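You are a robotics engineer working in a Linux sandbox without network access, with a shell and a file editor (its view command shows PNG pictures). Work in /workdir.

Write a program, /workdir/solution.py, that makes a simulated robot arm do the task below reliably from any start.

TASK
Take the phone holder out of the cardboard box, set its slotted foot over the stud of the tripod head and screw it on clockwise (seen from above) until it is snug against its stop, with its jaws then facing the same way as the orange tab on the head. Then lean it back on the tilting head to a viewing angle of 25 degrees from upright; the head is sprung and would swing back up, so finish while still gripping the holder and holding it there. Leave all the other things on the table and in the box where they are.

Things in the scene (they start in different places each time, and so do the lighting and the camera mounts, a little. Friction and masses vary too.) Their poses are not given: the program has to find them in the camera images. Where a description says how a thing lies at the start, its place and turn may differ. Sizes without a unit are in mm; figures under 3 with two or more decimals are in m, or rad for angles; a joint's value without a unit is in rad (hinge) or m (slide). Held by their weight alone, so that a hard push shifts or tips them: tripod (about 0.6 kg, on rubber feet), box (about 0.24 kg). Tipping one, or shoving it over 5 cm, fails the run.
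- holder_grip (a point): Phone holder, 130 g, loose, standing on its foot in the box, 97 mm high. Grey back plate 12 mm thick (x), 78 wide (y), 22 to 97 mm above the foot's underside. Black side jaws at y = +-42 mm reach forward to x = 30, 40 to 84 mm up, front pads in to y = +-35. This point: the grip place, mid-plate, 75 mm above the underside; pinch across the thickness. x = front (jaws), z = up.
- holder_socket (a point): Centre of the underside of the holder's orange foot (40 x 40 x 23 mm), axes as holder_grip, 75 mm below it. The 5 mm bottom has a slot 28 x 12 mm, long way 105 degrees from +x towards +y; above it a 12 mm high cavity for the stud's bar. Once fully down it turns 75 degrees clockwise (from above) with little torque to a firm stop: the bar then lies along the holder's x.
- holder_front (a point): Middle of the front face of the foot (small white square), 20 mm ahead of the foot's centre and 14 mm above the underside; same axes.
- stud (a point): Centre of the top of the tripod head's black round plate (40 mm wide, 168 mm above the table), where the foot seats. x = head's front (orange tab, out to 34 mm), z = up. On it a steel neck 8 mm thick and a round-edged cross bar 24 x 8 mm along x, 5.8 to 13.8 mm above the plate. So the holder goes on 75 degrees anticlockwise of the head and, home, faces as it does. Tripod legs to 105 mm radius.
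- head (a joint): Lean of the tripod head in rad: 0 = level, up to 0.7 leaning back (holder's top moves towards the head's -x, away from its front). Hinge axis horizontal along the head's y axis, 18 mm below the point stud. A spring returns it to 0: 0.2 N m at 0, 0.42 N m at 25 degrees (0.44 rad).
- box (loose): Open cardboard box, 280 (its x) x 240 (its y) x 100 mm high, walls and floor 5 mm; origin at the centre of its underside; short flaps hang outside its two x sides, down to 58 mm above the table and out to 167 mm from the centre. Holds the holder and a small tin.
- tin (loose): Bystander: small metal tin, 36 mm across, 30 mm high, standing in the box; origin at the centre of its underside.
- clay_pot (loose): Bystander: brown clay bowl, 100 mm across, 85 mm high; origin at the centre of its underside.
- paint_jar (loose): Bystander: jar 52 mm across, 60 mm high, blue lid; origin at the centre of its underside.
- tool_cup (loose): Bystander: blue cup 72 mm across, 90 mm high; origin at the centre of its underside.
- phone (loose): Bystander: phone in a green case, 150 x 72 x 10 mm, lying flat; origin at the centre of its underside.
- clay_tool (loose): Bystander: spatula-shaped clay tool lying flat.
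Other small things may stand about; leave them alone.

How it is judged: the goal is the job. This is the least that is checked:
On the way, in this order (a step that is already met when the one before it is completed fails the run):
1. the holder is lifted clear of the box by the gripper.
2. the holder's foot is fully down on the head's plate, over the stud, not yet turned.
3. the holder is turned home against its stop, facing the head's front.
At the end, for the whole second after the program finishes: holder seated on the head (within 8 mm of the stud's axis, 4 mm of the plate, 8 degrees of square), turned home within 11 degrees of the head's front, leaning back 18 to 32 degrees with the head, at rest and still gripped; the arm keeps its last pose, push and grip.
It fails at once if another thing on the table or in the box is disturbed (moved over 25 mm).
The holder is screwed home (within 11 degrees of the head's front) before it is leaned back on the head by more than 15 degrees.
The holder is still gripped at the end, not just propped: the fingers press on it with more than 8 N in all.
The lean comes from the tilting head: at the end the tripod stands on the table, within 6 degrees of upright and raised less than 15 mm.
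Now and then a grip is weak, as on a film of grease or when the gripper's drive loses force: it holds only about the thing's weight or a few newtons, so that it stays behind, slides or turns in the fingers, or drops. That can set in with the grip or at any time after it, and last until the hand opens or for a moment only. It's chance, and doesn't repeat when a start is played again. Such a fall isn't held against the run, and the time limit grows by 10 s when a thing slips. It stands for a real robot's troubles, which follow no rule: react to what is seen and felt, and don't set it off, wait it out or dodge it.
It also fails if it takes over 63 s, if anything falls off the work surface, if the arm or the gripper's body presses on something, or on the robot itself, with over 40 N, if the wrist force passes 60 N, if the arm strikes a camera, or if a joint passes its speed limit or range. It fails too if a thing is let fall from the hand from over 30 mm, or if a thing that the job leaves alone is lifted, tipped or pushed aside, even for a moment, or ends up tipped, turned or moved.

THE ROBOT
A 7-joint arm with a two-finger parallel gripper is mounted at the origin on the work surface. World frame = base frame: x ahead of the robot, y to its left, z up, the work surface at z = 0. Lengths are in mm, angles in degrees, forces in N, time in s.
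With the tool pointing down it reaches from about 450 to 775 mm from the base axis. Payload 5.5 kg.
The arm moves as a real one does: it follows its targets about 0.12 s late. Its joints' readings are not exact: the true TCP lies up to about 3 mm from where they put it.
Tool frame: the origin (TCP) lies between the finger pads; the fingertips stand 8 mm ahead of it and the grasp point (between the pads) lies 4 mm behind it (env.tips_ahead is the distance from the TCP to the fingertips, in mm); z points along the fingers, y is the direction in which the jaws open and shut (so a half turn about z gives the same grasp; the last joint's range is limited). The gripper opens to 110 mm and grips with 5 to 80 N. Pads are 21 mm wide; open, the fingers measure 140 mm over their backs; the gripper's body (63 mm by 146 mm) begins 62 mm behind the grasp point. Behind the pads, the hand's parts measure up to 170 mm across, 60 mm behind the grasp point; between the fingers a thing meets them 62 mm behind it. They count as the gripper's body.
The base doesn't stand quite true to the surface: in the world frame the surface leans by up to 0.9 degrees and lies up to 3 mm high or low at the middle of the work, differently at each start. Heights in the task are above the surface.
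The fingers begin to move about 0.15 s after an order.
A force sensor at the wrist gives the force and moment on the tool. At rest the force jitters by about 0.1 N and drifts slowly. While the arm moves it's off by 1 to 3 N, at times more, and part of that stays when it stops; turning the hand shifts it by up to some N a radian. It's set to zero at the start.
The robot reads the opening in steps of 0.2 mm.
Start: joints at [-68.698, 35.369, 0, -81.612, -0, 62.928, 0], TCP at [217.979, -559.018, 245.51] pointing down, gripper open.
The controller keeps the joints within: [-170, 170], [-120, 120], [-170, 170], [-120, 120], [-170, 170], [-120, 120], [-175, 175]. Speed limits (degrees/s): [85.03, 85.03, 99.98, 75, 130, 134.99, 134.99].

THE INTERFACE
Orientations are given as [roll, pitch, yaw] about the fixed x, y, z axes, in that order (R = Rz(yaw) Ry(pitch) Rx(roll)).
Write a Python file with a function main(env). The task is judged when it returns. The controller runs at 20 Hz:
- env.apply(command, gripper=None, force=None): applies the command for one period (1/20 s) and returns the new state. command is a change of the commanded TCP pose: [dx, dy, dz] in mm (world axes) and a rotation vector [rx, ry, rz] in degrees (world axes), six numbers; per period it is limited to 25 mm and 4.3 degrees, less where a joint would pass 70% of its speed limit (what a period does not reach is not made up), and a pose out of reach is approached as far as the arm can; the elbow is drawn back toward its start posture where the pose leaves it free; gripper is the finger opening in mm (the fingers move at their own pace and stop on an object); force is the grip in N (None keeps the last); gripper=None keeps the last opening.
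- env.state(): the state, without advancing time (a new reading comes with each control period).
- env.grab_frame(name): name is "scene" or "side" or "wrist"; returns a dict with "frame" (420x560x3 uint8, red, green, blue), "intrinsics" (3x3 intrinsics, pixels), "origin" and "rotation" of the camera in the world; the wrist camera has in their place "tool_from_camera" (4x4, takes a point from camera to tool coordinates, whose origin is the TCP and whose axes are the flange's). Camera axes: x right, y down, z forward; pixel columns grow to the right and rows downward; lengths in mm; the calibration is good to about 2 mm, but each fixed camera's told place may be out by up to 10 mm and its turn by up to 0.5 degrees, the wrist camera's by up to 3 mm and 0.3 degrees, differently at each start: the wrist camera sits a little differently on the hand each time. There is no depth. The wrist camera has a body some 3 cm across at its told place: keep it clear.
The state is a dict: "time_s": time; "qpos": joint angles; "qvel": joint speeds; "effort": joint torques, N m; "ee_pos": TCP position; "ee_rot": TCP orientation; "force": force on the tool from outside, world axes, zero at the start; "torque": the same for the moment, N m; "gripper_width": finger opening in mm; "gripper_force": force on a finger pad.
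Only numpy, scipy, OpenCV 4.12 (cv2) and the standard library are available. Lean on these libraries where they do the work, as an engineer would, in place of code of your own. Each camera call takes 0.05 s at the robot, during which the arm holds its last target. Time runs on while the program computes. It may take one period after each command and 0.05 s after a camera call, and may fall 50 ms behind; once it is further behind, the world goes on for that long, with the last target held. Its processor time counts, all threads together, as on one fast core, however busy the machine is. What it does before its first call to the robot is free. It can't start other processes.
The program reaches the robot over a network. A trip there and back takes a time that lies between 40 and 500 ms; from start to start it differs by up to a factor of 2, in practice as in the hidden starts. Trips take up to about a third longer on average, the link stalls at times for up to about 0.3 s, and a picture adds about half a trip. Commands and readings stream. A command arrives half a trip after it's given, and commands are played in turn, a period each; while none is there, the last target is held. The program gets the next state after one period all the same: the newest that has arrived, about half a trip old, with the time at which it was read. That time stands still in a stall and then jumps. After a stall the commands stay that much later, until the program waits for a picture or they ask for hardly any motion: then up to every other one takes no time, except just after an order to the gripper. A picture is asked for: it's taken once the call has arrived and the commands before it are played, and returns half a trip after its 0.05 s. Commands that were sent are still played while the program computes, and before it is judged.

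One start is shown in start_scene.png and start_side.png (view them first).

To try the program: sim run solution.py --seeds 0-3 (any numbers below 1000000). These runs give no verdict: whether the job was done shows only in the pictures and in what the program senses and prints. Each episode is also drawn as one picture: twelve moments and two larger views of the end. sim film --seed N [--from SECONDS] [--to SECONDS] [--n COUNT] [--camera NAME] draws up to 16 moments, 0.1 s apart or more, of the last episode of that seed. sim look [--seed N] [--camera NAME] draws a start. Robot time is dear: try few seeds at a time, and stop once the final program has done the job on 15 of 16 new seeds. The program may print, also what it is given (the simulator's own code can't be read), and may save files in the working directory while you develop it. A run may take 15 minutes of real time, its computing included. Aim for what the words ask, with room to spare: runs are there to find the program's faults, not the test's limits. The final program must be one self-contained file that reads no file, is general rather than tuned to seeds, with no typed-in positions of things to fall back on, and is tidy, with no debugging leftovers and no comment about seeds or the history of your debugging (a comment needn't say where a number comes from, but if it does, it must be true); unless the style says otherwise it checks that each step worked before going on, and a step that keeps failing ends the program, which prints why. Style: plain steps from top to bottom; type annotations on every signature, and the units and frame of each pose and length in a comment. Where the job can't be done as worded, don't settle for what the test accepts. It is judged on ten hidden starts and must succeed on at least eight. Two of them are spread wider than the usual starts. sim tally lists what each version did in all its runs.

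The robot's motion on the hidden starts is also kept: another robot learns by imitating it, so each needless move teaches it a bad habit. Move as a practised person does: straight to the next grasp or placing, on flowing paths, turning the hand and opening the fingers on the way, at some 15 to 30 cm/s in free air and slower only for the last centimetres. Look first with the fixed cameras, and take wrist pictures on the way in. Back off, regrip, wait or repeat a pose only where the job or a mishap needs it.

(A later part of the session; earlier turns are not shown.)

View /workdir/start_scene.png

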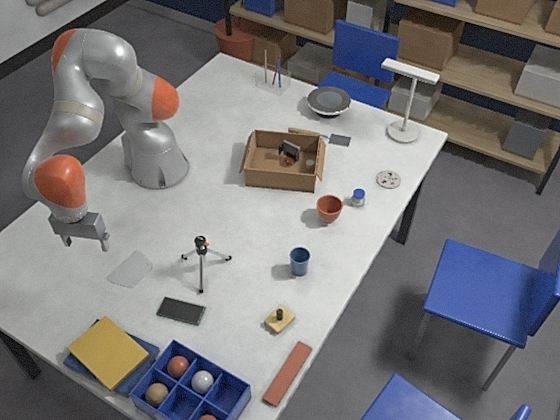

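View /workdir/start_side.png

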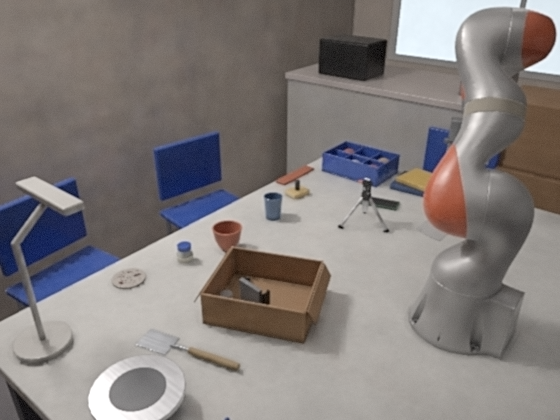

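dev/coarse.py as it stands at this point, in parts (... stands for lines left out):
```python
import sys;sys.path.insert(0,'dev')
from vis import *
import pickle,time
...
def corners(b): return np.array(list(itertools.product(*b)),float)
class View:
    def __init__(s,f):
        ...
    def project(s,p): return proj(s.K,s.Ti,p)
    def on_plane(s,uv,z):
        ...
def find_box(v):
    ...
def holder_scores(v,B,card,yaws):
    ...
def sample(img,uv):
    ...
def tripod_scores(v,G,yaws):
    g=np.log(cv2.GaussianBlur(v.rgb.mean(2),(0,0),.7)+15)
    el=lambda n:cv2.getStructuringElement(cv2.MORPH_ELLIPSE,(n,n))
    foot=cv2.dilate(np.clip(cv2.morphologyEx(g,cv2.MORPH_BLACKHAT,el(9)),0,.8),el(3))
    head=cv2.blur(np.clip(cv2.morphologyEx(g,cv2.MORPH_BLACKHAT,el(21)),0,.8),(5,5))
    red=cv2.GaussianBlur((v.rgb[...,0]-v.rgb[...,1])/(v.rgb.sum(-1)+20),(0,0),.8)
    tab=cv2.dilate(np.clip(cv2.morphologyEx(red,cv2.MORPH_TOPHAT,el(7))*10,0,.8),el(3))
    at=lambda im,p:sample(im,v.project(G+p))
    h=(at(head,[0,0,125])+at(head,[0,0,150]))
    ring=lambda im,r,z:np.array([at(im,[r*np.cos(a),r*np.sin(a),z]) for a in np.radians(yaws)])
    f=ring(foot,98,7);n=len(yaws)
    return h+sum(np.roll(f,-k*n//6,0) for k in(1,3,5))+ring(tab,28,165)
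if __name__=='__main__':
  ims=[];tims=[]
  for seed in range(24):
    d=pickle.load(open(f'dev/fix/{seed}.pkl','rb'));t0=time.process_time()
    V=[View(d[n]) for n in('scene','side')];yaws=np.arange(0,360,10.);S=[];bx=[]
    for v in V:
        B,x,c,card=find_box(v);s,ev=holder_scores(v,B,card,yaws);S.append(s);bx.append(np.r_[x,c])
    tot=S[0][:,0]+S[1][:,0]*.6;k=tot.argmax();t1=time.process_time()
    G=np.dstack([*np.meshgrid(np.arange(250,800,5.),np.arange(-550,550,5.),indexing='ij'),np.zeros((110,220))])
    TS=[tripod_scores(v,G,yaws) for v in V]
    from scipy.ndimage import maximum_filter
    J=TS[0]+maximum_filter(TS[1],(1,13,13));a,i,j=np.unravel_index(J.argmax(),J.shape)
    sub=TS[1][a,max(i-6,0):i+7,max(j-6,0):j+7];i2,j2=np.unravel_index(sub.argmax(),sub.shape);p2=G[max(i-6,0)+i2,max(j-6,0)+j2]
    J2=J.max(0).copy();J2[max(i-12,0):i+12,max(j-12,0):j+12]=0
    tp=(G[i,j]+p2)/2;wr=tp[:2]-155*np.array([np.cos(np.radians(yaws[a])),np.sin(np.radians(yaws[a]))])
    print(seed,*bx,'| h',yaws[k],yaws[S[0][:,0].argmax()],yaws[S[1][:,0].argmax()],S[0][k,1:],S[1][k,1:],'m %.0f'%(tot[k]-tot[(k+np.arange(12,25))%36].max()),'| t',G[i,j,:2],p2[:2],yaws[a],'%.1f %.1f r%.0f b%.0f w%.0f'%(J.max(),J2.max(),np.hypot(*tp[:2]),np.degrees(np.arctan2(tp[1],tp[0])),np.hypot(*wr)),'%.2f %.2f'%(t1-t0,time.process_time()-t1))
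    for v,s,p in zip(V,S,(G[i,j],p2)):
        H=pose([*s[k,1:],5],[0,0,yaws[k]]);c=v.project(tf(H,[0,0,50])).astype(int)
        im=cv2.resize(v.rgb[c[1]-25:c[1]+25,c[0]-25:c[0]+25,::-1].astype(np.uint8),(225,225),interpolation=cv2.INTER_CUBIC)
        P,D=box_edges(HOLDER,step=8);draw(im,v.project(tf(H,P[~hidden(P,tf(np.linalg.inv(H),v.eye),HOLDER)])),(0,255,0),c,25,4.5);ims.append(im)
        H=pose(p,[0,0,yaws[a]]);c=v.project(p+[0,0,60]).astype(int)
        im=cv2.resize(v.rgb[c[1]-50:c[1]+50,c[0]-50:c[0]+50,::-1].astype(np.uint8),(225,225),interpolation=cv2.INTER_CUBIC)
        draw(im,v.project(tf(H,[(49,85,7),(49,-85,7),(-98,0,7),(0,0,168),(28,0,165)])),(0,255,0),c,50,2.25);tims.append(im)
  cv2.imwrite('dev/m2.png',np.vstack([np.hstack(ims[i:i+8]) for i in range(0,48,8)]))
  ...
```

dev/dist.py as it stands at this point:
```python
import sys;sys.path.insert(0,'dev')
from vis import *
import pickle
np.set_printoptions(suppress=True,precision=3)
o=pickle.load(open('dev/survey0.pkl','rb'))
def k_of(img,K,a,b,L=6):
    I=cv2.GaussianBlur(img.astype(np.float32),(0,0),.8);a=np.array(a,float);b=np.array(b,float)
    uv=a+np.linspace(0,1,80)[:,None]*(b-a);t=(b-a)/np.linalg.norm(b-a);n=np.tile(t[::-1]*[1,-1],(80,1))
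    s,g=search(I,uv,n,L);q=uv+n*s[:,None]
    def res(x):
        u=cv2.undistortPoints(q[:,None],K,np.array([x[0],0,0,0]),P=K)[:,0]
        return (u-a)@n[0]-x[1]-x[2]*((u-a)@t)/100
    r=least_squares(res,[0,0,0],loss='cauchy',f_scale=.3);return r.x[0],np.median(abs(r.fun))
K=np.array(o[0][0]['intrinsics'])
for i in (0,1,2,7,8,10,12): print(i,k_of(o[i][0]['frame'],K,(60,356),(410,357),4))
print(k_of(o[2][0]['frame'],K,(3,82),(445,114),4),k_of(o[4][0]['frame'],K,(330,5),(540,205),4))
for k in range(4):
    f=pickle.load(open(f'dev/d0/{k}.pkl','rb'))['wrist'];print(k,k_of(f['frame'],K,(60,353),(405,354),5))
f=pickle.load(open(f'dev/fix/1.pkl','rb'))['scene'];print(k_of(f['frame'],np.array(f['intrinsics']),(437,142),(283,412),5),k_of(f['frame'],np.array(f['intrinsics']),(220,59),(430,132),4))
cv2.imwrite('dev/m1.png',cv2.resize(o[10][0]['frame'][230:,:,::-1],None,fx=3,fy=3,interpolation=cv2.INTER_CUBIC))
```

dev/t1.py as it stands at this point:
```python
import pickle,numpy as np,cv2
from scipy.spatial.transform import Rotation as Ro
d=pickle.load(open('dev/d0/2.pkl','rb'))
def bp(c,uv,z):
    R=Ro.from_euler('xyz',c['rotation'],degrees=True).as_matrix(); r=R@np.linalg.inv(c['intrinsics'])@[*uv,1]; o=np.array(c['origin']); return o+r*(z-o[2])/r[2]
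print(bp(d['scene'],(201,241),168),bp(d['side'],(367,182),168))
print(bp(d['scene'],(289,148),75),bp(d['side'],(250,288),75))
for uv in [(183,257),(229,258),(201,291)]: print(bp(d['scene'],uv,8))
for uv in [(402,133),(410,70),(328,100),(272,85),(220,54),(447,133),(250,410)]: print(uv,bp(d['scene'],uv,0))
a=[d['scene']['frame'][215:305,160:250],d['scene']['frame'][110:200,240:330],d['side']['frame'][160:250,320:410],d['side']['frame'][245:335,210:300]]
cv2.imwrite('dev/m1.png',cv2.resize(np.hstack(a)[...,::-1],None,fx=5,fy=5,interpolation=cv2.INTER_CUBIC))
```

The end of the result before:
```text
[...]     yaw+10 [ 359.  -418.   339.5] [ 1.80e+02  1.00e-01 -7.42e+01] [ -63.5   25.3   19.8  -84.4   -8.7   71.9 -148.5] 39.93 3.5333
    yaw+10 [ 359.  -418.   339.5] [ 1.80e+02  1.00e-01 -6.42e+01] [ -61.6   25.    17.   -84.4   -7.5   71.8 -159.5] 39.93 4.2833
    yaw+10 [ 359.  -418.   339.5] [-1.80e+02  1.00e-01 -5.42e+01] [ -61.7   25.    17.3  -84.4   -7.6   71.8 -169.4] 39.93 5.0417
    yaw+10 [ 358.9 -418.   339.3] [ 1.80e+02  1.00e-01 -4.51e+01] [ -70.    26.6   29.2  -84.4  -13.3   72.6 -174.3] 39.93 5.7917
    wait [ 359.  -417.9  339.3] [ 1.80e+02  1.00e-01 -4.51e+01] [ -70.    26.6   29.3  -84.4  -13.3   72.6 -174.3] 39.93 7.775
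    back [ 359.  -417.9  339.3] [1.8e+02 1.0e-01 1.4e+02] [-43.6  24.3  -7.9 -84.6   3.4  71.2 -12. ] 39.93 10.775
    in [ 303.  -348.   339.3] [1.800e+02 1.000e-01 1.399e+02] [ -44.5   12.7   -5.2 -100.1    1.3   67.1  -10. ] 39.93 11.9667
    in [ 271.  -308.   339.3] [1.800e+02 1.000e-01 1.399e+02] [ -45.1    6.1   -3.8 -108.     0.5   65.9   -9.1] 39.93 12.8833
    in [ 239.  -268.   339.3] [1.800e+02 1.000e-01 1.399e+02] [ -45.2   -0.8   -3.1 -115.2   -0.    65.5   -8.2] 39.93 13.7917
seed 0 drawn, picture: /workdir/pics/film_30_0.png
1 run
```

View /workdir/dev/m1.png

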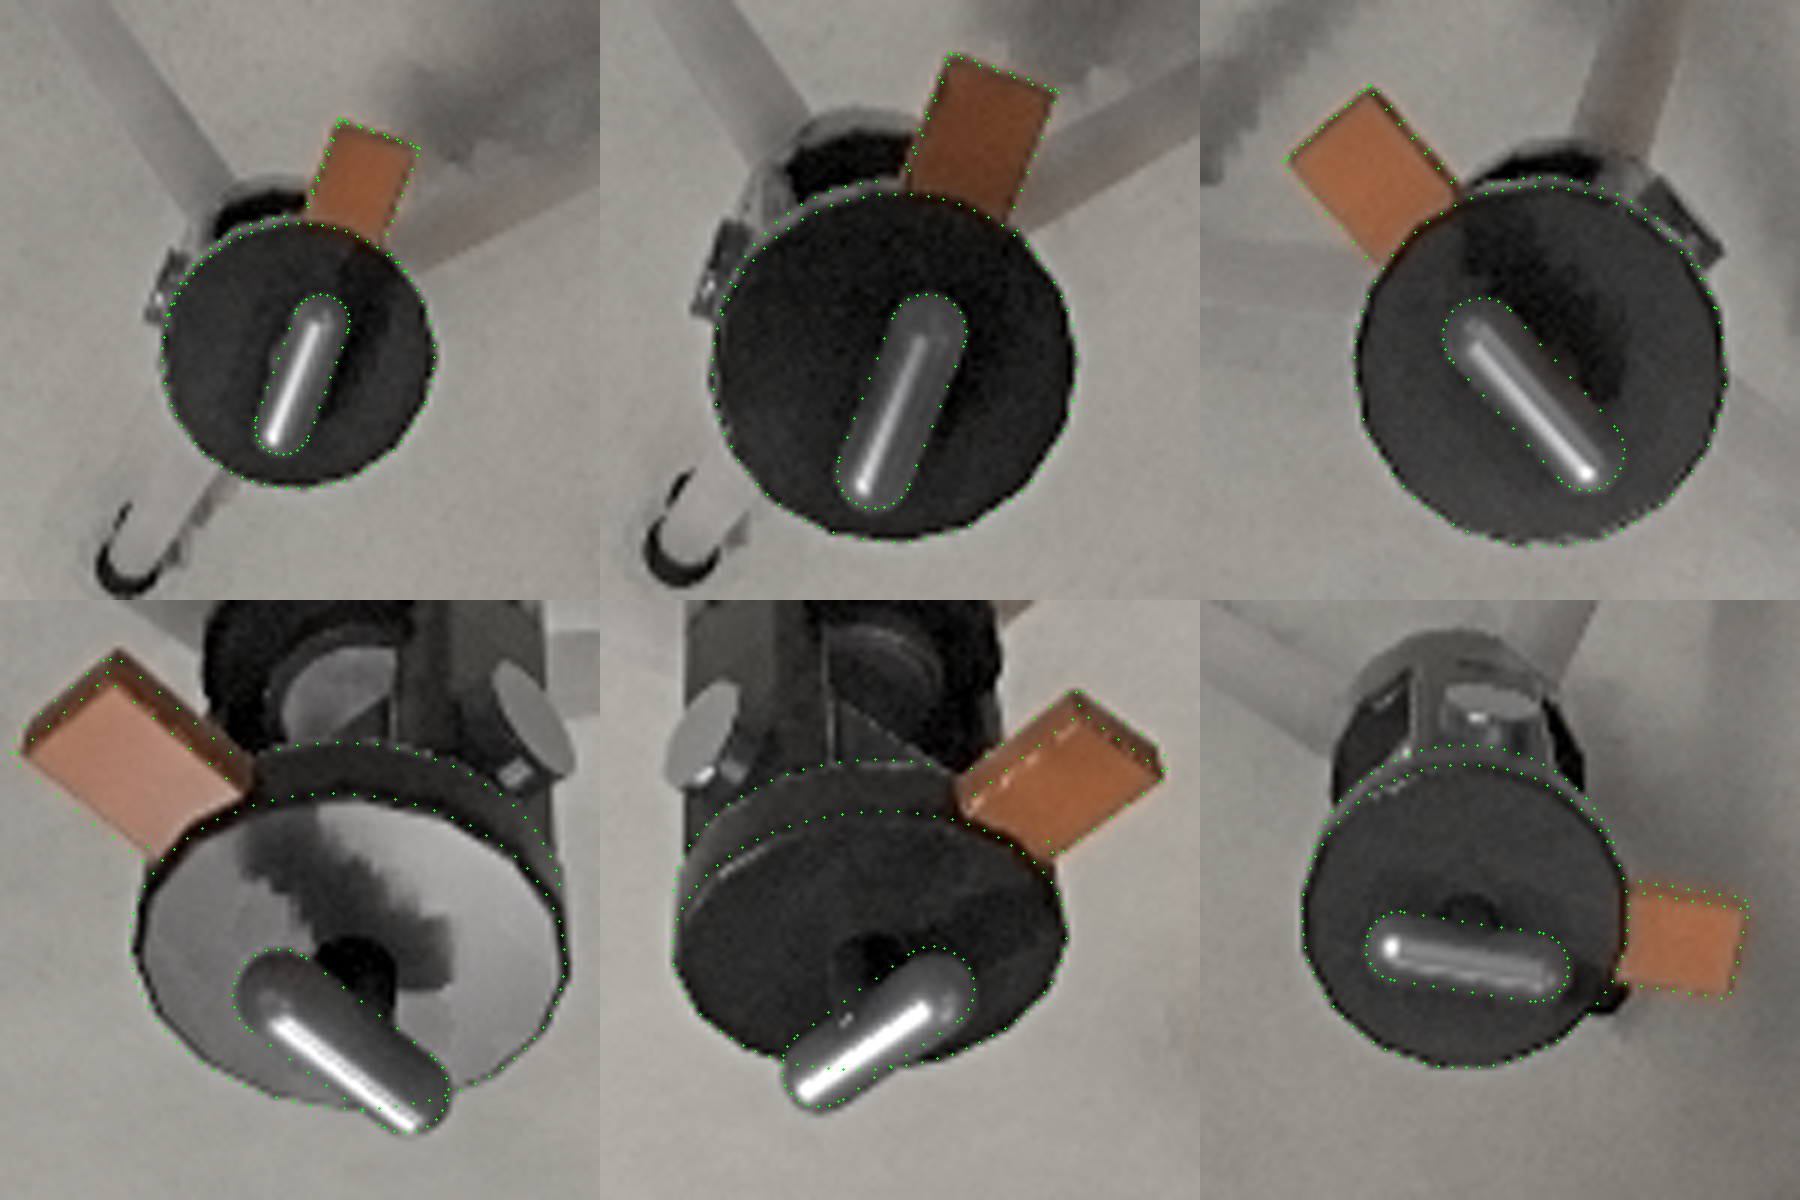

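```bash
cd /workdir; cat > dev/p1_base.py <<'E'
"""Screw the phone holder onto the tripod head and lean it back by 25 degrees.

Lengths are in mm, angles in degrees, forces in N, moments in N m and times in s.
A Pose is a 4x4 matrix. It is in the world frame unless its comment says otherwise.
"""
import itertools
from dataclasses import dataclass
from typing import Any, Callable, Optional, Sequence

import cv2
import numpy as np
from scipy.ndimage import convolve1d, maximum_filter
from scipy.optimize import least_squares
from scipy.spatial.transform import Rotation

Array = np.ndarray
Pose = np.ndarray
Edges = tuple[Array, Array]  # points on visible edges (mm) and their unit directions, part's frame

# Solids are boxes ((x0, x1), (y0, y1), (z0, z1)) in mm, in the frame of their part.
# Holder frame: origin at holder_socket, x front, z up. Plate, two jaws, two pads, foot.
HOLDER = np.array([[(-5.3, 5.3), (-39, 39), (23, 97)],
                   [(5.3, 29.3), (39.3, 45), (41, 83.6)], [(5.3, 29.3), (-45, -39.3), (41, 83.6)],
                   [(25.5, 30), (35.5, 39.3), (41, 83.6)], [(25.5, 30), (-39.3, -35.5), (41, 83.6)],
                   [(-19.9, 19.9), (-19.9, 19.9), (0, 23)]])
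GRIP_HEIGHT = 75.0    # mm, holder frame
THICKNESS = 12.0      # mm, of the plate
# Head frame: origin at the point stud, x front, z up.
TAB = np.array([[(20, 34), (-6, 6), (-5.3, -1.8)]])
STUD_HEIGHT = 168.0   # mm above the table
BAR_TOP = 13.8        # mm, head frame
HINGE_DEPTH = 18.0    # mm below the stud
SCREW_ANGLE = 75.0    # degrees
LEAN_ANGLE = 25.0     # degrees
BOX_FLOOR = 5.0       # mm above the table
BOX_RIM = 100.0       # mm above the table

# Tool frame: origin at the TCP, z along the fingers, y across the jaws.
HAND_BODY = np.array([[(-31.5, 31.5), (-85, 85), (-140, -66)]])
GRASP_BEHIND_TCP = 4.0  # mm
SHOULDER_HEIGHT, UPPER_ARM, FOREARM, WRIST_TO_TCP = 360.0, 420.0, 400.0, 275.5  # mm
JOINT_SPEEDS = np.array([85, 85, 100, 75, 130, 135, 135.0])  # degrees/s
PERIOD = 0.05         # s
OPENING = 40.0        # mm, between the pads on the way to the plate
GRIP_FORCE = 60.0     # N
PUSH = 9.0            # N, down on the head: keeps the tripod's feet from sliding or lifting


class Failure(Exception):
    """A step that could not be completed; the text says why."""


# ---------------------------------------------------------------- geometry

def pose(xyz: Sequence[float] = (0, 0, 0), rpy: Sequence[float] = (0, 0, 0)) -> Pose:
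    """The pose with this origin (mm) and roll, pitch and yaw (degrees)."""
    matrix = np.eye(4)
    matrix[:3, :3] = Rotation.from_euler("xyz", rpy, degrees=True).as_matrix()
    matrix[:3, 3] = xyz
    return matrix


def shifted(frame: Pose, offset: Sequence[float]) -> Pose:
    """The pose moved by an offset (mm) along the axes it is given in."""
    return pose(offset) @ frame


def inv(frame: Pose) -> Pose:
    return np.linalg.inv(frame)


def transform(frame: Pose, points: Any) -> Array:
    """Points (mm) of a frame, in the frame its pose is given in."""
    return np.asarray(points, float) @ frame[:3, :3].T + frame[:3, 3]


def rotation_vector(frame: Pose) -> Array:
    """The pose's rotation as a vector, degrees."""
    return Rotation.from_matrix(frame[:3, :3]).as_rotvec(degrees=True)


def heading(vector: Array) -> float:
    """Direction of a vector seen from above, degrees."""
    return float(np.degrees(np.arctan2(vector[1], vector[0])))


def wrap(angle: Any) -> Any:
    """Angles brought within +-180 degrees."""
    return (angle + 180) % 360 - 180


def ring(angles: Array) -> Array:
    """Horizontal unit vectors with these headings (degrees)."""
    radians = np.radians(angles)
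    return np.stack([np.cos(radians), np.sin(radians), np.zeros_like(radians)], -1)


def corners(box: Any) -> Array:
    return np.array(list(itertools.product(*box)), float)


def grid(xs: Array, ys: Array) -> Array:
    """Points (mm) of a grid at z = 0, indexed [x, y]."""
    return np.stack([*np.meshgrid(xs, ys, indexing="ij"), np.zeros((len(xs), len(ys)))], -1)


def hidden(points: Array, eye: Array, boxes: Array, margin: float = -0.15) -> Array:
    """Which points the boxes, grown by the margin, hide from the eye; all in one frame, mm."""
    rays = (eye - points + 1e-9)[:, None]
    first = (boxes[:, :, 0] - margin - points[:, None]) / rays
    second = (boxes[:, :, 1] + margin - points[:, None]) / rays
    enter, leave = np.minimum(first, second).max(2), np.maximum(first, second).min(2)
    return ((enter < leave) & (leave > 0) & (enter < 1)).any(1)


# ---------------------------------------------------------------- pictures

class View:
    """A picture and the pose of its camera."""

    def __init__(self, shot: dict, camera: Pose) -> None:
        self.rgb = shot["frame"].astype(np.float32)
        self.intrinsics = np.array(shot["intrinsics"], float)
        self.eye = camera[:3, 3]  # mm
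        self.camera = camera
        self.to_camera = inv(camera)
        self.cover: list[tuple[Pose, Array]] = []  # solids in the way: pose and boxes of each

    def project(self, points: Any) -> Array:
        """Pixels of points (mm, in the frame the camera's pose is given in)."""
        rays = transform(self.to_camera, points) @ self.intrinsics.T
        return rays[..., :2] / rays[..., 2:]

    def on_plane(self, pixel: Array, height: float) -> Array:
        """The point (mm) seen at a pixel, given its z (mm)."""
        ray = self.camera[:3, :3] @ np.linalg.solve(self.intrinsics, [*pixel, 1])
        return self.eye + ray * (height - self.eye[2]) / ray[2]

    def shows(self, points: Array, margin: float = 1.0) -> Array:
        """Which points are in the picture and clear of the cover by the margin (mm)."""
        pixels = self.project(points)
        clear = ((pixels > 6) & (pixels < np.array(self.rgb.shape[1::-1]) - 6)).all(1)
        for frame, boxes in self.cover:
            back = inv(frame)
            clear &= ~hidden(transform(back, points), transform(back, self.eye), boxes, margin)
        return clear


def sample(image: Array, pixels: Array, method: int = cv2.INTER_LINEAR) -> Array:
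    """The image's values at a 2-D array of pixels."""
    return cv2.remap(image, pixels.astype(np.float32), None, method)


def disc(diameter: int) -> Array:
    return cv2.getStructuringElement(cv2.MORPH_ELLIPSE, (diameter, diameter))


def colour_excess(rgb: Array, other: int) -> Array:
    """How much redder than green (other = 1) or blue (other = 2), whatever the brightness."""
    return (rgb[..., 0] - rgb[..., other]) / (rgb.sum(-1) + 20)


# ---------------------------------------------------------------- rough poses: fixed cameras

WORK_AREA = ((150, 850), (-600, 620))  # mm, world x and y: the part of the table that is searched
HEADINGS = np.arange(0, 360, 10.0)     # degrees


def fixed_view(env: Any, name: str) -> View:
    """A fixed camera's picture, scaled so that the table is a neutral grey of 180."""
    shot = env.grab_frame(name)
    view = View(shot, pose(shot["origin"], shot["rotation"]))
    table = grid(*(np.linspace(*span, 25) for span in WORK_AREA))
    view.rgb *= 180 / np.median(sample(view.rgb, view.project(table)), axis=(0, 1))
    return view


def cardboard_pixels(view: View) -> Array:
    """Pixels (column, row) of the largest cardboard-coloured patch in the work area."""
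    hsv = cv2.cvtColor(cv2.GaussianBlur(view.rgb, (0, 0), 0.8) / 255, cv2.COLOR_RGB2HSV)
    brown = ((hsv[..., 0] > 17) & (hsv[..., 0] < 45) & (hsv[..., 1] > 0.18)).astype(np.uint8)
    area = np.zeros_like(brown)
    outline = view.project(corners([*WORK_AREA, (0, BOX_RIM)])).astype(np.int32)
    cv2.fillConvexPoly(area, cv2.convexHull(outline), 1)
    count, labels, stats, _ = cv2.connectedComponentsWithStats(
        cv2.morphologyEx(brown & area, cv2.MORPH_OPEN, disc(5)))
    if count < 2:
        raise Failure("the box is not in the picture")
    return np.argwhere(labels == 1 + stats[1:, cv2.CC_STAT_AREA].argmax())[:, ::-1]


def find_box(views: list[View], patches: list[Array]) -> list[Pose]:
    """The box's pose as each view has it (they differ by the cameras' errors), from its outline."""
    shape = np.vstack([corners([(-140, 140), (-120, 120), (0, BOX_RIM)]),
                       corners([(-167, 167), (-118, 118), (58,)])])  # mm, box frame: walls, flaps
    directions = ring(HEADINGS)[:, :2].T
    extents = [(patch @ directions).max(0) + 0.5 for patch in patches]

    def poses(x: Array) -> list[Pose]:
        return [pose((*(x[:2] + side * x[2:4]), 0), (0, 0, x[4])) for side in (1, -1)]

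    def misfit(x: Array) -> Array:
        return np.concatenate([(view.project(transform(box, shape)) @ directions).max(0) - extent
                               for view, box, extent in zip(views, poses(x), extents)] + [x[2:4] / 8])

    centre = np.mean([v.on_plane(p.mean(0), BOX_RIM / 2) for v, p in zip(views, patches)], 0)
    fits = [least_squares(misfit, [*centre[:2], 0, 0, yaw], loss="cauchy", f_scale=3, max_nfev=8,
                          x_scale=[3, 3, 3, 3, 1]) for yaw in (-45, 0, 45, 90)]
    return poses(min(fits, key=lambda fit: fit.cost).x)


def holder_template(view: View, holder: Pose, half: int) -> Array:
    """Cover of plate, jaws and foot in three channels, about the pixel of the holder's origin."""
    canvas = np.zeros((4 * (2 * half + 1),) * 2 + (3,), np.uint8)
    from_behind = transform(inv(holder), view.eye)[0] < 0
    for index in (5, 1, 2, 3, 4, 0) if from_behind else (5, 0, 1, 2, 3, 4):
        pixels = view.project(transform(holder, corners(HOLDER[index]))) - view.project(holder[:3, 3])
        outline = cv2.convexHull(np.round((pixels + half + 0.5) * 4 - 0.5).astype(np.int32))
        cv2.fillConvexPoly(canvas, outline, {0: (255, 0, 0), 5: (0, 0, 255)}.get(index, (0, 255, 0)))
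    return cv2.resize(canvas, None, fx=0.25, fy=0.25, interpolation=cv2.INTER_AREA) / np.float32(255)


def holder_scores(view: View, box: Pose, patch: Array, places: Array) -> Array:
    """How well the picture shows the holder, by [heading, x, y] of places (mm, box frame)."""
    half = 32  # pixels
    rim = view.project(transform(box, corners([(-134, 134), (-114, 114), (BOX_RIM,)])))
    low, high = np.maximum(rim.min(0).astype(int) - 30, 0), rim.max(0).astype(int) + 30
    rgb = view.rgb[low[1]:high[1], low[0]:high[0]]
    inside = np.zeros(rgb.shape[:2], np.uint8)
    cv2.fillConvexPoly(inside, cv2.convexHull(np.round(rim - low).astype(np.int32)), 1)
    card = np.median(view.rgb[patch[:, 1], patch[:, 0]], axis=0)
    light = rgb.sum(-1) / np.median(rgb.sum(-1)[inside > 0])
    grey = np.clip((0.62 - colour_excess(rgb, 2) / colour_excess(card, 2)) / 0.3, -1, 1)
    dark = np.clip((0.55 - light) / 0.25, -1, 1)
    plate = grey - 0.4 * np.maximum(dark, 0) - np.clip(light - 1.3, 0, 1) * (grey > 0)
    jaws = np.maximum(grey, dark) + 0.6 * np.maximum(dark, 0) - 0.6 * (dark < -0.5) * (grey > 0)
    foot = np.clip((colour_excess(rgb, 1) - colour_excess(card, 1)) / 0.05 - 1, -1, 1)
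    evidence = np.pad((np.dstack([plate, jaws, foot]) * inside[..., None]).astype(np.float32),
                      ((half, half), (half, half), (0, 0)))
    pixels = view.project(transform(box, places)) - low
    return np.array([sample(cv2.matchTemplate(
        evidence, holder_template(view, pose(box[:3, 3], (0, 0, yaw)), half), cv2.TM_CCORR), pixels)
        for yaw in HEADINGS])


def find_holder_roughly(views: list[View]) -> Pose:
    """The pose of the holder standing in the box."""
    patches = [cardboard_pixels(view) for view in views]
    boxes = find_box(views, patches)
    places = grid(np.arange(-112, 113, 4.0), np.arange(-92, 93, 4.0)) + (0, 0, BOX_FLOOR)
    scene, side = (holder_scores(*args, places) for args in zip(views, boxes, patches))
    total = maximum_filter(scene, (1, 5, 5)) + 0.3 * scene + 0.8 * maximum_filter(side, (1, 5, 5))
    turn, i, j = np.unravel_index(total.argmax(), total.shape)
    return pose(np.mean([transform(box, places[i, j]) for box in boxes], 0), (0, 0, HEADINGS[turn]))


def tripod_scores(view: View, places: Array) -> Array:
    """How well the picture shows dark head, dark feet and orange tab, by [heading, x, y]."""
    light = np.log(cv2.GaussianBlur(view.rgb.mean(2), (0, 0), 0.7) + 15)
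    red = cv2.GaussianBlur(colour_excess(view.rgb, 1), (0, 0), 0.8)
    foot = cv2.dilate(np.minimum(cv2.morphologyEx(light, cv2.MORPH_BLACKHAT, disc(9)), 0.8), disc(3))
    head = cv2.blur(np.minimum(cv2.morphologyEx(light, cv2.MORPH_BLACKHAT, disc(21)), 0.8), (5, 5))
    tab = cv2.dilate(np.minimum(10 * cv2.morphologyEx(red, cv2.MORPH_TOPHAT, disc(7)), 0.8), disc(3))

    def around(image: Array, radius: float, height: float) -> Array:
        """The image on a circle (mm) about each place, read off a plan view at that height."""
        plan = sample(image, view.project(places + (0, 0, height)))
        steps = np.round(radius * ring(HEADINGS)[:, :2] / (places[1, 0, 0] - places[0, 0, 0]))
        return np.array([np.roll(plan, -step.astype(int), (0, 1)) for step in steps])

    feet = around(foot, 98, 7)
    return (around(head, 0, 125) + around(head, 0, 150) + around(tab, 28, 165)
            + sum(np.roll(feet, -len(HEADINGS) * sixths // 6, 0) for sixths in (1, 3, 5)))


def find_head_roughly(views: list[View]) -> Pose:
    """The pose of the tripod's head."""
    places = grid(*(np.arange(*span, 5.0) for span in WORK_AREA))
    scene, side = (tripod_scores(view, places) for view in views)
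    slack = 7  # grid steps by which the two cameras may disagree
    total = scene + maximum_filter(side, (1, 2 * slack + 1, 2 * slack + 1))
    turn, i, j = np.unravel_index(total.argmax(), total.shape)
    near = np.s_[max(i - slack, 0):i + slack + 1, max(j - slack, 0):j + slack + 1]
    place = (places[i, j] + places[near].reshape(-1, 3)[side[turn][near].argmax()]) / 2
    return pose(place + (0, 0, STUD_HEIGHT), (0, 0, HEADINGS[turn]))


# ---------------------------------------------------------------- exact poses: wrist camera

def box_edges(boxes: Array, eye: Array, spacing: float = 2.5) -> Edges:
    """The edges of a group of boxes that an eye sees; all in the boxes' frame, mm."""
    points, directions = [], []
    for box, axis in itertools.product(boxes, range(3)):
        spans = list(box)
        count = max(int(np.ptp(box[axis]) / spacing), 1)
        spans[axis] = np.linspace(*box[axis], 2 * count + 1)[1::2]
        points.append(corners(spans))
        directions.append(np.tile(np.eye(3)[axis], (4 * count, 1)))
    points, directions = np.vstack(points), np.vstack(directions)
    seen = ~hidden(points, eye, boxes)
    return points[seen], directions[seen]


def holder_edges(eye: Array) -> Edges:
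    """Edges seen from an eye (mm, holder frame)."""
    return box_edges(HOLDER, eye)


def head_edges(eye: Array) -> Edges:
    """Edges of round plate, tab and cross bar seen from an eye (mm, head frame)."""
    radius, thickness, bar_half, bar_radius, bar_centre = 19.65, 7.0, 7.9, 3.9, (0, 0, 9.8)  # mm
    outward = ring(np.arange(0, 360, 5.0))
    along = np.cross((0, 0, 1), outward)
    lower = (outward @ eye > 3 * radius) & (outward[:, 0] < 0.93)
    tab, tab_along = box_edges(TAB, eye, 1.5)
    sight = (eye - bar_centre) / np.linalg.norm(eye - bar_centre)
    across = np.cross(sight, (1, 0, 0)) / np.linalg.norm(sight[1:])
    caps = ring(np.arange(10, 360, 20.0)) @ np.array([np.cross(across, sight), across, sight])
    sides = corners([np.linspace(-bar_half, bar_half, 6), (-bar_radius, bar_radius)])
    bar = np.vstack([caps * bar_radius + np.outer(np.sign(caps[:, 0]), (bar_half, 0, 0)),
                     sides @ np.array([(1, 0, 0), across])]) + bar_centre
    outside = tab[:, 0] > radius + 1.5
    return (np.vstack([outward * radius, outward[lower] * radius - (0, 0, thickness), tab[outside], bar]),
            np.vstack([along, along[lower], tab_along[outside], np.cross(sight, caps),
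                       np.tile((1, 0, 0), (len(sides), 1))]))


def finger_boxes(opening: float) -> Array:
    """Pads and fingers (tool frame) at an opening (mm)."""
    return np.array([[(-10.3, 10.3), sorted(side * (opening / 2 + np.array(span))), (top, 8)]
                     for side in (-1, 1) for span, top in (((0, 3), -19), ((3, 14.8), -66))])


def edge_pixels(view: View, part: Pose, edges: Edges) -> tuple[Array, Array, Array]:
    """The edge points (mm, part's frame) that the view shows, their pixels and their normals."""
    points, directions = (item[view.shows(transform(part, edges[0]))] for item in edges)
    pixels = view.project(transform(part, points))
    along = view.project(transform(part, points + directions)) - pixels
    return points, pixels, along[:, ::-1] * (1, -1) / (np.linalg.norm(along, axis=1)[:, None] + 1e-9)


def search_edges(view: View, model: Callable[[Array], Edges], guesses: list[Pose], offsets: Array) -> Pose:
    """Of all guesses moved by all offsets (mm), the one whose edges lie best on the picture's."""
    image = cv2.GaussianBlur(np.sqrt(view.rgb + 10), (0, 0), 0.9)
    dx, dy = (cv2.Sobel(image, cv2.CV_32F, *order, scale=1 / 8) for order in ((1, 0), (0, 1)))
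    xx, xy, yy = (cv2.transform(a * b, np.ones((1, 3))) for a, b in ((dx, dx), (dx, dy), (dy, dy)))
    strength = cv2.sqrt(xx + yy)
    angle = cv2.phase(xx - yy, 2 * xy) / 2
    maps = np.array([cv2.blur(cv2.dilate(strength / (strength + 0.4) * np.cos(angle - float(a)) ** 8,
                                         disc(3)), (3, 3)) for a in np.arange(8) * np.pi / 8])
    moves = (offsets @ (view.intrinsics @ view.to_camera[:3, :3]).T).astype(np.float32)
    best_score, best = -1.0, guesses[0]
    for guess in guesses:
        edges = model(transform(inv(guess), view.eye))
        every = max(len(edges[0]) // 110, 1)
        points, _, normals = edge_pixels(view, guess, (edges[0][::every], edges[1][::every]))
        if len(points) < 20:
            continue
        bins = np.round(np.arctan2(normals[:, 1], normals[:, 0]) * 8 / np.pi).astype(int) % 8
        rays = (transform(view.to_camera @ guess, points) @ view.intrinsics.T).astype(np.float32)
        u, v, w = (rays[:, None, axis] + moves[:, axis] for axis in range(3))
        rows = np.clip(v / w + 0.5, 0, maps.shape[1] - 1).astype(np.int32)
        columns = np.clip(u / w + 0.5, 0, maps.shape[2] - 1).astype(np.int32)
        scores = maps[bins[:, None], rows, columns].sum(0) / (len(points) + 10)
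        if scores.max() > best_score:
            best_score, best = scores.max(), shifted(guess, offsets[scores.argmax()])
    return best


def nearest_edges(image: Array, pixels: Array, normals: Array, reach: float) -> tuple[Array, Array]:
    """Distance (pixels) along each normal to the best edge within reach, and its weight (0 to 1)."""
    steps = np.arange(-reach - 1, reach + 1.01, 0.5)
    line = pixels[:, None] + steps[:, None] * normals[:, None]
    along = (normals[:, ::-1] * (1, -1))[:, None]
    profile = sum(sample(image, line + side * along, cv2.INTER_CUBIC) for side in (-0.7, 0, 0.7)) / 3
    slope = np.linalg.norm(profile[:, 2:] - profile[:, :-2], axis=2)
    before, here, after = slope[:, :-2], slope[:, 1:-1], slope[:, 2:]
    merit = here * (here >= before) * (here >= after) * np.exp(-0.85 * (steps[2:-2] / reach) ** 2)
    peak = np.arange(len(pixels)), merit.argmax(1)
    fraction = (before - after)[peak] / np.minimum((before - 2 * here + after)[peak], -1e-6)
    return (steps[2:-2][peak[1]] + np.clip(fraction, -1, 1) / 4,
            np.minimum(here[peak] / 0.9, 1) * (merit[peak] > 0))


def fit_edges(view: View, model: Callable[[Array], Edges], guess: Pose, spread: Sequence[float],
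              reaches: Sequence[float] = (4, 3, 2, 1.5)) -> tuple[Pose, float]:
    """The pose that puts the model's edges on the picture's, and the share that found an edge.

    spread: how far the guess may be off along (mm) and about (degrees) the part's own axes.
    reaches: how far (pixels) edges are sought in each round.
    """
    image = cv2.GaussianBlur(np.sqrt(view.rgb + 10), (0, 0), 0.6)
    edges = model(transform(inv(guess), view.eye))
    change, share = np.zeros(6), 0.0
    for reach in reaches:
        points, pixels, normals = edge_pixels(view, guess @ pose(change[:3], change[3:]), edges)
        if len(points) < 30:
            return guess, 0.0
        distances, weights = nearest_edges(image, pixels, normals, reach)

        def misfit(x: Array) -> Array:
            moved = view.project(transform(guess @ pose(x[:3], x[3:]), points))
            error = (((moved - pixels) * normals).sum(1) - distances) / (reach / 4)
            return np.r_[weights * np.sign(error) * np.sqrt(np.log1p(error ** 2)), 2 * x / spread]

        change = least_squares(misfit, change, method="lm", max_nfev=42, diff_step=1e-4).x
        share = float(np.mean((np.abs(distances) < 0.8) & (weights > 0.35)))
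    return guess @ pose(change[:3], change[3:]), share


def calibrate_wrist_camera(env: Any) -> Pose:
    """The wrist camera's pose in the tool frame, corrected by where it sees the fingers."""
    shot = env.grab_frame("wrist")
    told = np.array(shot["tool_from_camera"], float)
    view = View(shot, told)
    view.cover = [(np.eye(4), HAND_BODY + np.array([(-4, 4), (0, 0), (0, 8)]))]
    fingers = finger_boxes(env.state()["gripper_width"])

    def model(eye: Array) -> Edges:
        return box_edges(fingers, eye)

    offsets = corners([np.arange(-3, 3.1, 1.0)] * 3)
    guess = search_edges(view, model, [np.eye(4)], offsets)
    seen, share = fit_edges(view, model, guess, (3, 3, 3, 0.05, 0.05, 0.1), (3, 2, 1.5))
    return inv(seen) @ told if share > 0.4 else told
E
cat > dev/tc.py <<'E'
import sys,time,pickle;sys.path.insert(0,'dev')
from p1_base import *
np.set_printoptions(suppress=True,precision=1)
class E:
    def __init__(s,d): s.d=d
    def grab_frame(s,n): return s.d[n]
    def state(s): return s.d['state']
def draw(view,part,edges,h,size):
    _,uv,_=edge_pixels(view,part,edges);c=((uv.min(0)+uv.max(0))/2).astype(int);sc=size/2/h
    im=cv2.resize(cv2.getRectSubPix(np.clip(view.rgb,0,255).astype(np.uint8)[...,::-1].copy(),(2*h,2*h),(c[0]-.5,c[1]-.5)),(size,size),interpolation=cv2.INTER_CUBIC)
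    for u in uv: cv2.circle(im,tuple(np.round(((u-c+h)+.5)*sc-.5).astype(int).tolist()),1,(0,255,0),-1)
    return im
def show(T): return np.r_[T[:3,3],Rotation.from_matrix(T[:3,:3]).as_euler('xyz',degrees=True)]
if __name__=='__main__':
  ims=[]
  for seed in range(24):
    e=E(pickle.load(open(f'dev/fix/{seed}.pkl','rb')));t0=time.process_time()
    V=[fixed_view(e,n) for n in('scene','side')];H=find_holder_roughly(V);t1=time.process_time();T=find_head_roughly(V);t2=time.process_time()
    B=find_box(V,[cardboard_pixels(v) for v in V])
    print(seed,show(B[0])[[0,1,5]],show(B[1])[[0,1]],show(H)[[0,1,5]],show(T)[[0,1,5]],'%.2f %.2f'%(t1-t0,t2-t1))
    for v,b in zip(V,B):
        h=shifted(H,b[:3,3]-(B[0]+B[1])[:3,3]/2);ims.append(draw(v,h,box_edges(HOLDER,transform(inv(h),v.eye),8),25,225))
  cv2.imwrite('dev/m2.png',np.vstack([np.hstack(ims[i:i+8]) for i in range(0,48,8)]))
  np.set_printoptions(precision=2)
  for k in range(4):
    e=E(pickle.load(open(f'dev/d0/{k}.pkl','rb')));t0=time.process_time();C=calibrate_wrist_camera(e);print(show(inv(np.array(e.d['wrist']['tool_from_camera']))@C),time.process_time()-t0)
  o=pickle.load(open('dev/survey0.pkl','rb'));C=calibrate_wrist_camera(E(pickle.load(open(f'dev/d0/2.pkl','rb'))))
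  for i,(f,s) in enumerate(o):
    W=pose(s['ee_pos'],s['ee_rot']);v=View(f,W@C);v.cover=[(W,np.vstack([HAND_BODY,finger_boxes(110)]))];t0=time.process_time()
    m=holder_edges if i<8 else head_edges;p=(447,-181,5) if i<8 else (500,170,168)
    g=search_edges(v,m,[pose(p,(0,0,y)) for y in HEADINGS],grid(*[np.arange(-36,37,2.)]*2).reshape(-1,3));t1=time.process_time()
    P,sh=fit_edges(v,m,g,(10,10,4,.5,.5,10));print(i,show(g)[[0,1,5]],show(P),'%.2f %.2f %.2f'%(sh,t1-t0,time.process_time()-t1))
E
OMP_NUM_THREADS=1 python3 dev/tc.py
```

View /workdir/dev/m2.png

```text
0 [ 457.1 -142.5   -4.3] [ 463.6 -141.9] [ 445.4 -181.2  -90. ] [502.5 167.5 -20. ] 0.37 0.11
1 [566.1 269.1 -15.5] [563.2 266. ] [515.2 268.8 100. ] [ 552.5 -212.5   20. ] 0.38 0.11
2 [472.7 -83.7   8.2] [488.6 -89.8] [ 518.  -121.8 -150. ] [540.  202.5 -20. ] 0.37 0.10
3 [388.9 263.7  14.7] [380.4 264.2] [ 401.   280.6 -120. ] [ 507.5 -147.5    0. ] 0.38 0.10
4 [ 404.5 -167.7    8.9] [ 428.  -173.3] [ 383.1 -191.9  170. ] [427.5 205.  -20. ] 0.38 0.11
5 [548.3 207.8   3.3] [558.4 219.1] [602.  204.2 170. ] [ 387.5 -262.5  -10. ] 0.38 0.10
6 [ 485.  -239.9   10.2] [ 496.  -260.8] [ 466.9 -254.6  180. ] [380.  287.5 -10. ] 0.36 0.10
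7 [395.9 205.9  21.4] [412.6 190.7] [429.7 221.1 140. ] [465.  -82.5 -10. ] 0.36 0.10
8 [ 643.7 -320.8  -12.6] [ 632.1 -334.7] [ 603.7 -279.1  -40. ] [472.5 292.5  10. ] 0.38 0.10
9 [474.  238.8  24.8] [478.3 247.2] [503.2 193.8 140. ] [ 450.  -227.5   10. ] 0.33 0.09
10 [ 573.8 -151.8    7. ] [ 569.3 -153.4] [ 525.9 -142.1  120. ] [435.  197.5 -10. ] 0.36 0.11
11 [ 342.1 -256.   -29.2] [ 369.3 -250.9] [ 356.8 -267.8 -140. ] [442.5 300.  -20. ] 0.38 0.10
12 [497.4 217.6 -19.4] [493.2 232.2] [527.1 230.7  10. ] [ 405. -165.  -10.] 0.38 0.10
13 [618.4 282.9 -13.4] [617.6 273. ] [616.2 270.1 180. ] [ 512.5 -177.5  -10. ] 0.33 0.09
14 [567.8 278.5 -10.4] [593.  255.7] [561.8 299.   50. ] [ 420.  -277.5   10. ] 0.35 0.09
15 [ 489.7 -252.9   14.5] [ 470.6 -242. ] [ 425.8 -245.   -90. ] [395.  272.5 -20. ] 0.36 0.09
16 [601.2 247.   -2.5] [610.7 222.9] [662.4 244.5  70. ] [ 395.  -202.5  -10. ] 0.37 0.10
17 [ 503.9 -225.8   10.6] [ 513.6 -240.9] [ 466.8 -204.6  180. ] [520.  85. -10.] 0.38 0.10
18 [406.  292.8  -7.3] [393.9 297.7] [431.3 319.4  80. ] [ 405. -260.  -20.] 0.39 0.10
19 [536.1 236.5 -22.7] [568.7 233.4] [517.  254.1  50. ] [ 550.  -187.5  -20. ] 0.37 0.10
20 [534.7 139.3   2. ] [532.9 142.5] [477.7 143.  170. ] [ 430.  -177.5    0. ] 0.38 0.10
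21 [ 528.6 -215.3  -34. ] [ 517.2 -218.1] [ 536.6 -153.5 -110. ] [420.  327.5 -20. ] 0.35 0.09
22 [496.7  80.7  13.9] [504.2  72.1] [431.6  88.2  60. ] [ 502.5 -165.    10. ] 0.33 0.09
23 [ 482.2 -129.1  -19.1] [ 485.3 -131. ] [ 560.  -105.7 -120. ] [602.5 220.  -20. ] 0.34 0.09
[ 0.27 -1.95 -0.86  0.    0.01 -0.03] 0.08980743000000047
[ 2.78 -1.3   0.47  0.   -0.01  0.08] 0.09324882000000123
[-0.28 -1.89  0.93  0.   -0.01  0.06] 0.0864335900000004
[ 0.63 -0.2   1.64 -0.   -0.    0.05] 0.08892570000000077
0 [ 463. -199.  -80.] [ 462.61 -199.1     5.09   -0.06    0.12  -82.8 ] 0.86 0.17 0.03
1 [ 461. -197.  -80.] [ 462.33 -199.3     5.33    0.13    0.18  -82.59] 0.82 0.18 0.04
2 [ 463. -201.  -80.] [ 463.22 -200.23    7.      0.55    0.02  -83.23] 0.75 0.17 0.07
3 [ 461. -201.  -80.] [ 462.85 -200.37    5.91    0.56   -0.16  -82.99] 0.79 0.16 0.03
4 [ 463. -199.  -80.] [ 462.07 -201.29    6.38    0.2    -0.26  -83.09] 0.77 0.17 0.04
5 [ 461. -199.  -80.] [ 462.27 -199.31    4.87    0.39   -0.09  -83.19] 0.80 0.18 0.04
6 [ 461. -199.  -80.] [ 461.89 -199.01    6.17   -0.25    0.39  -83.44] 0.79 0.18 0.04
7 [ 461. -199.  -80.] [ 461.87 -198.71    6.23   -0.03    0.26  -82.97] 0.82 0.17 0.04
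8 [514. 152. -20.] [515.84 152.73 171.79   0.14  -0.11 -19.55] 0.89 0.16 0.02
9 [514. 152. -20.] [515.67 152.33 171.91   0.22  -0.09 -19.22] 0.95 0.18 0.03
10 [514. 152. -20.] [515.56 151.96 172.29   0.48  -0.01 -19.4 ] 0.95 0.20 0.03
11 [516. 152. -20.] [515.63 151.57 172.68   0.13  -0.19 -19.77] 0.92 0.19 0.03
12 [514. 156. -20.] [515.14 151.77 172.11  -0.29  -0.31 -20.91] 0.68 0.19 0.04
13 [512. 150. -20.] [515.25 151.68 172.22   0.53  -0.11 -19.15] 0.79 0.19 0.04
14 [514. 150. -20.] [515.12 152.07 172.88   0.16   0.12 -19.93] 0.85 0.17 0.03
```

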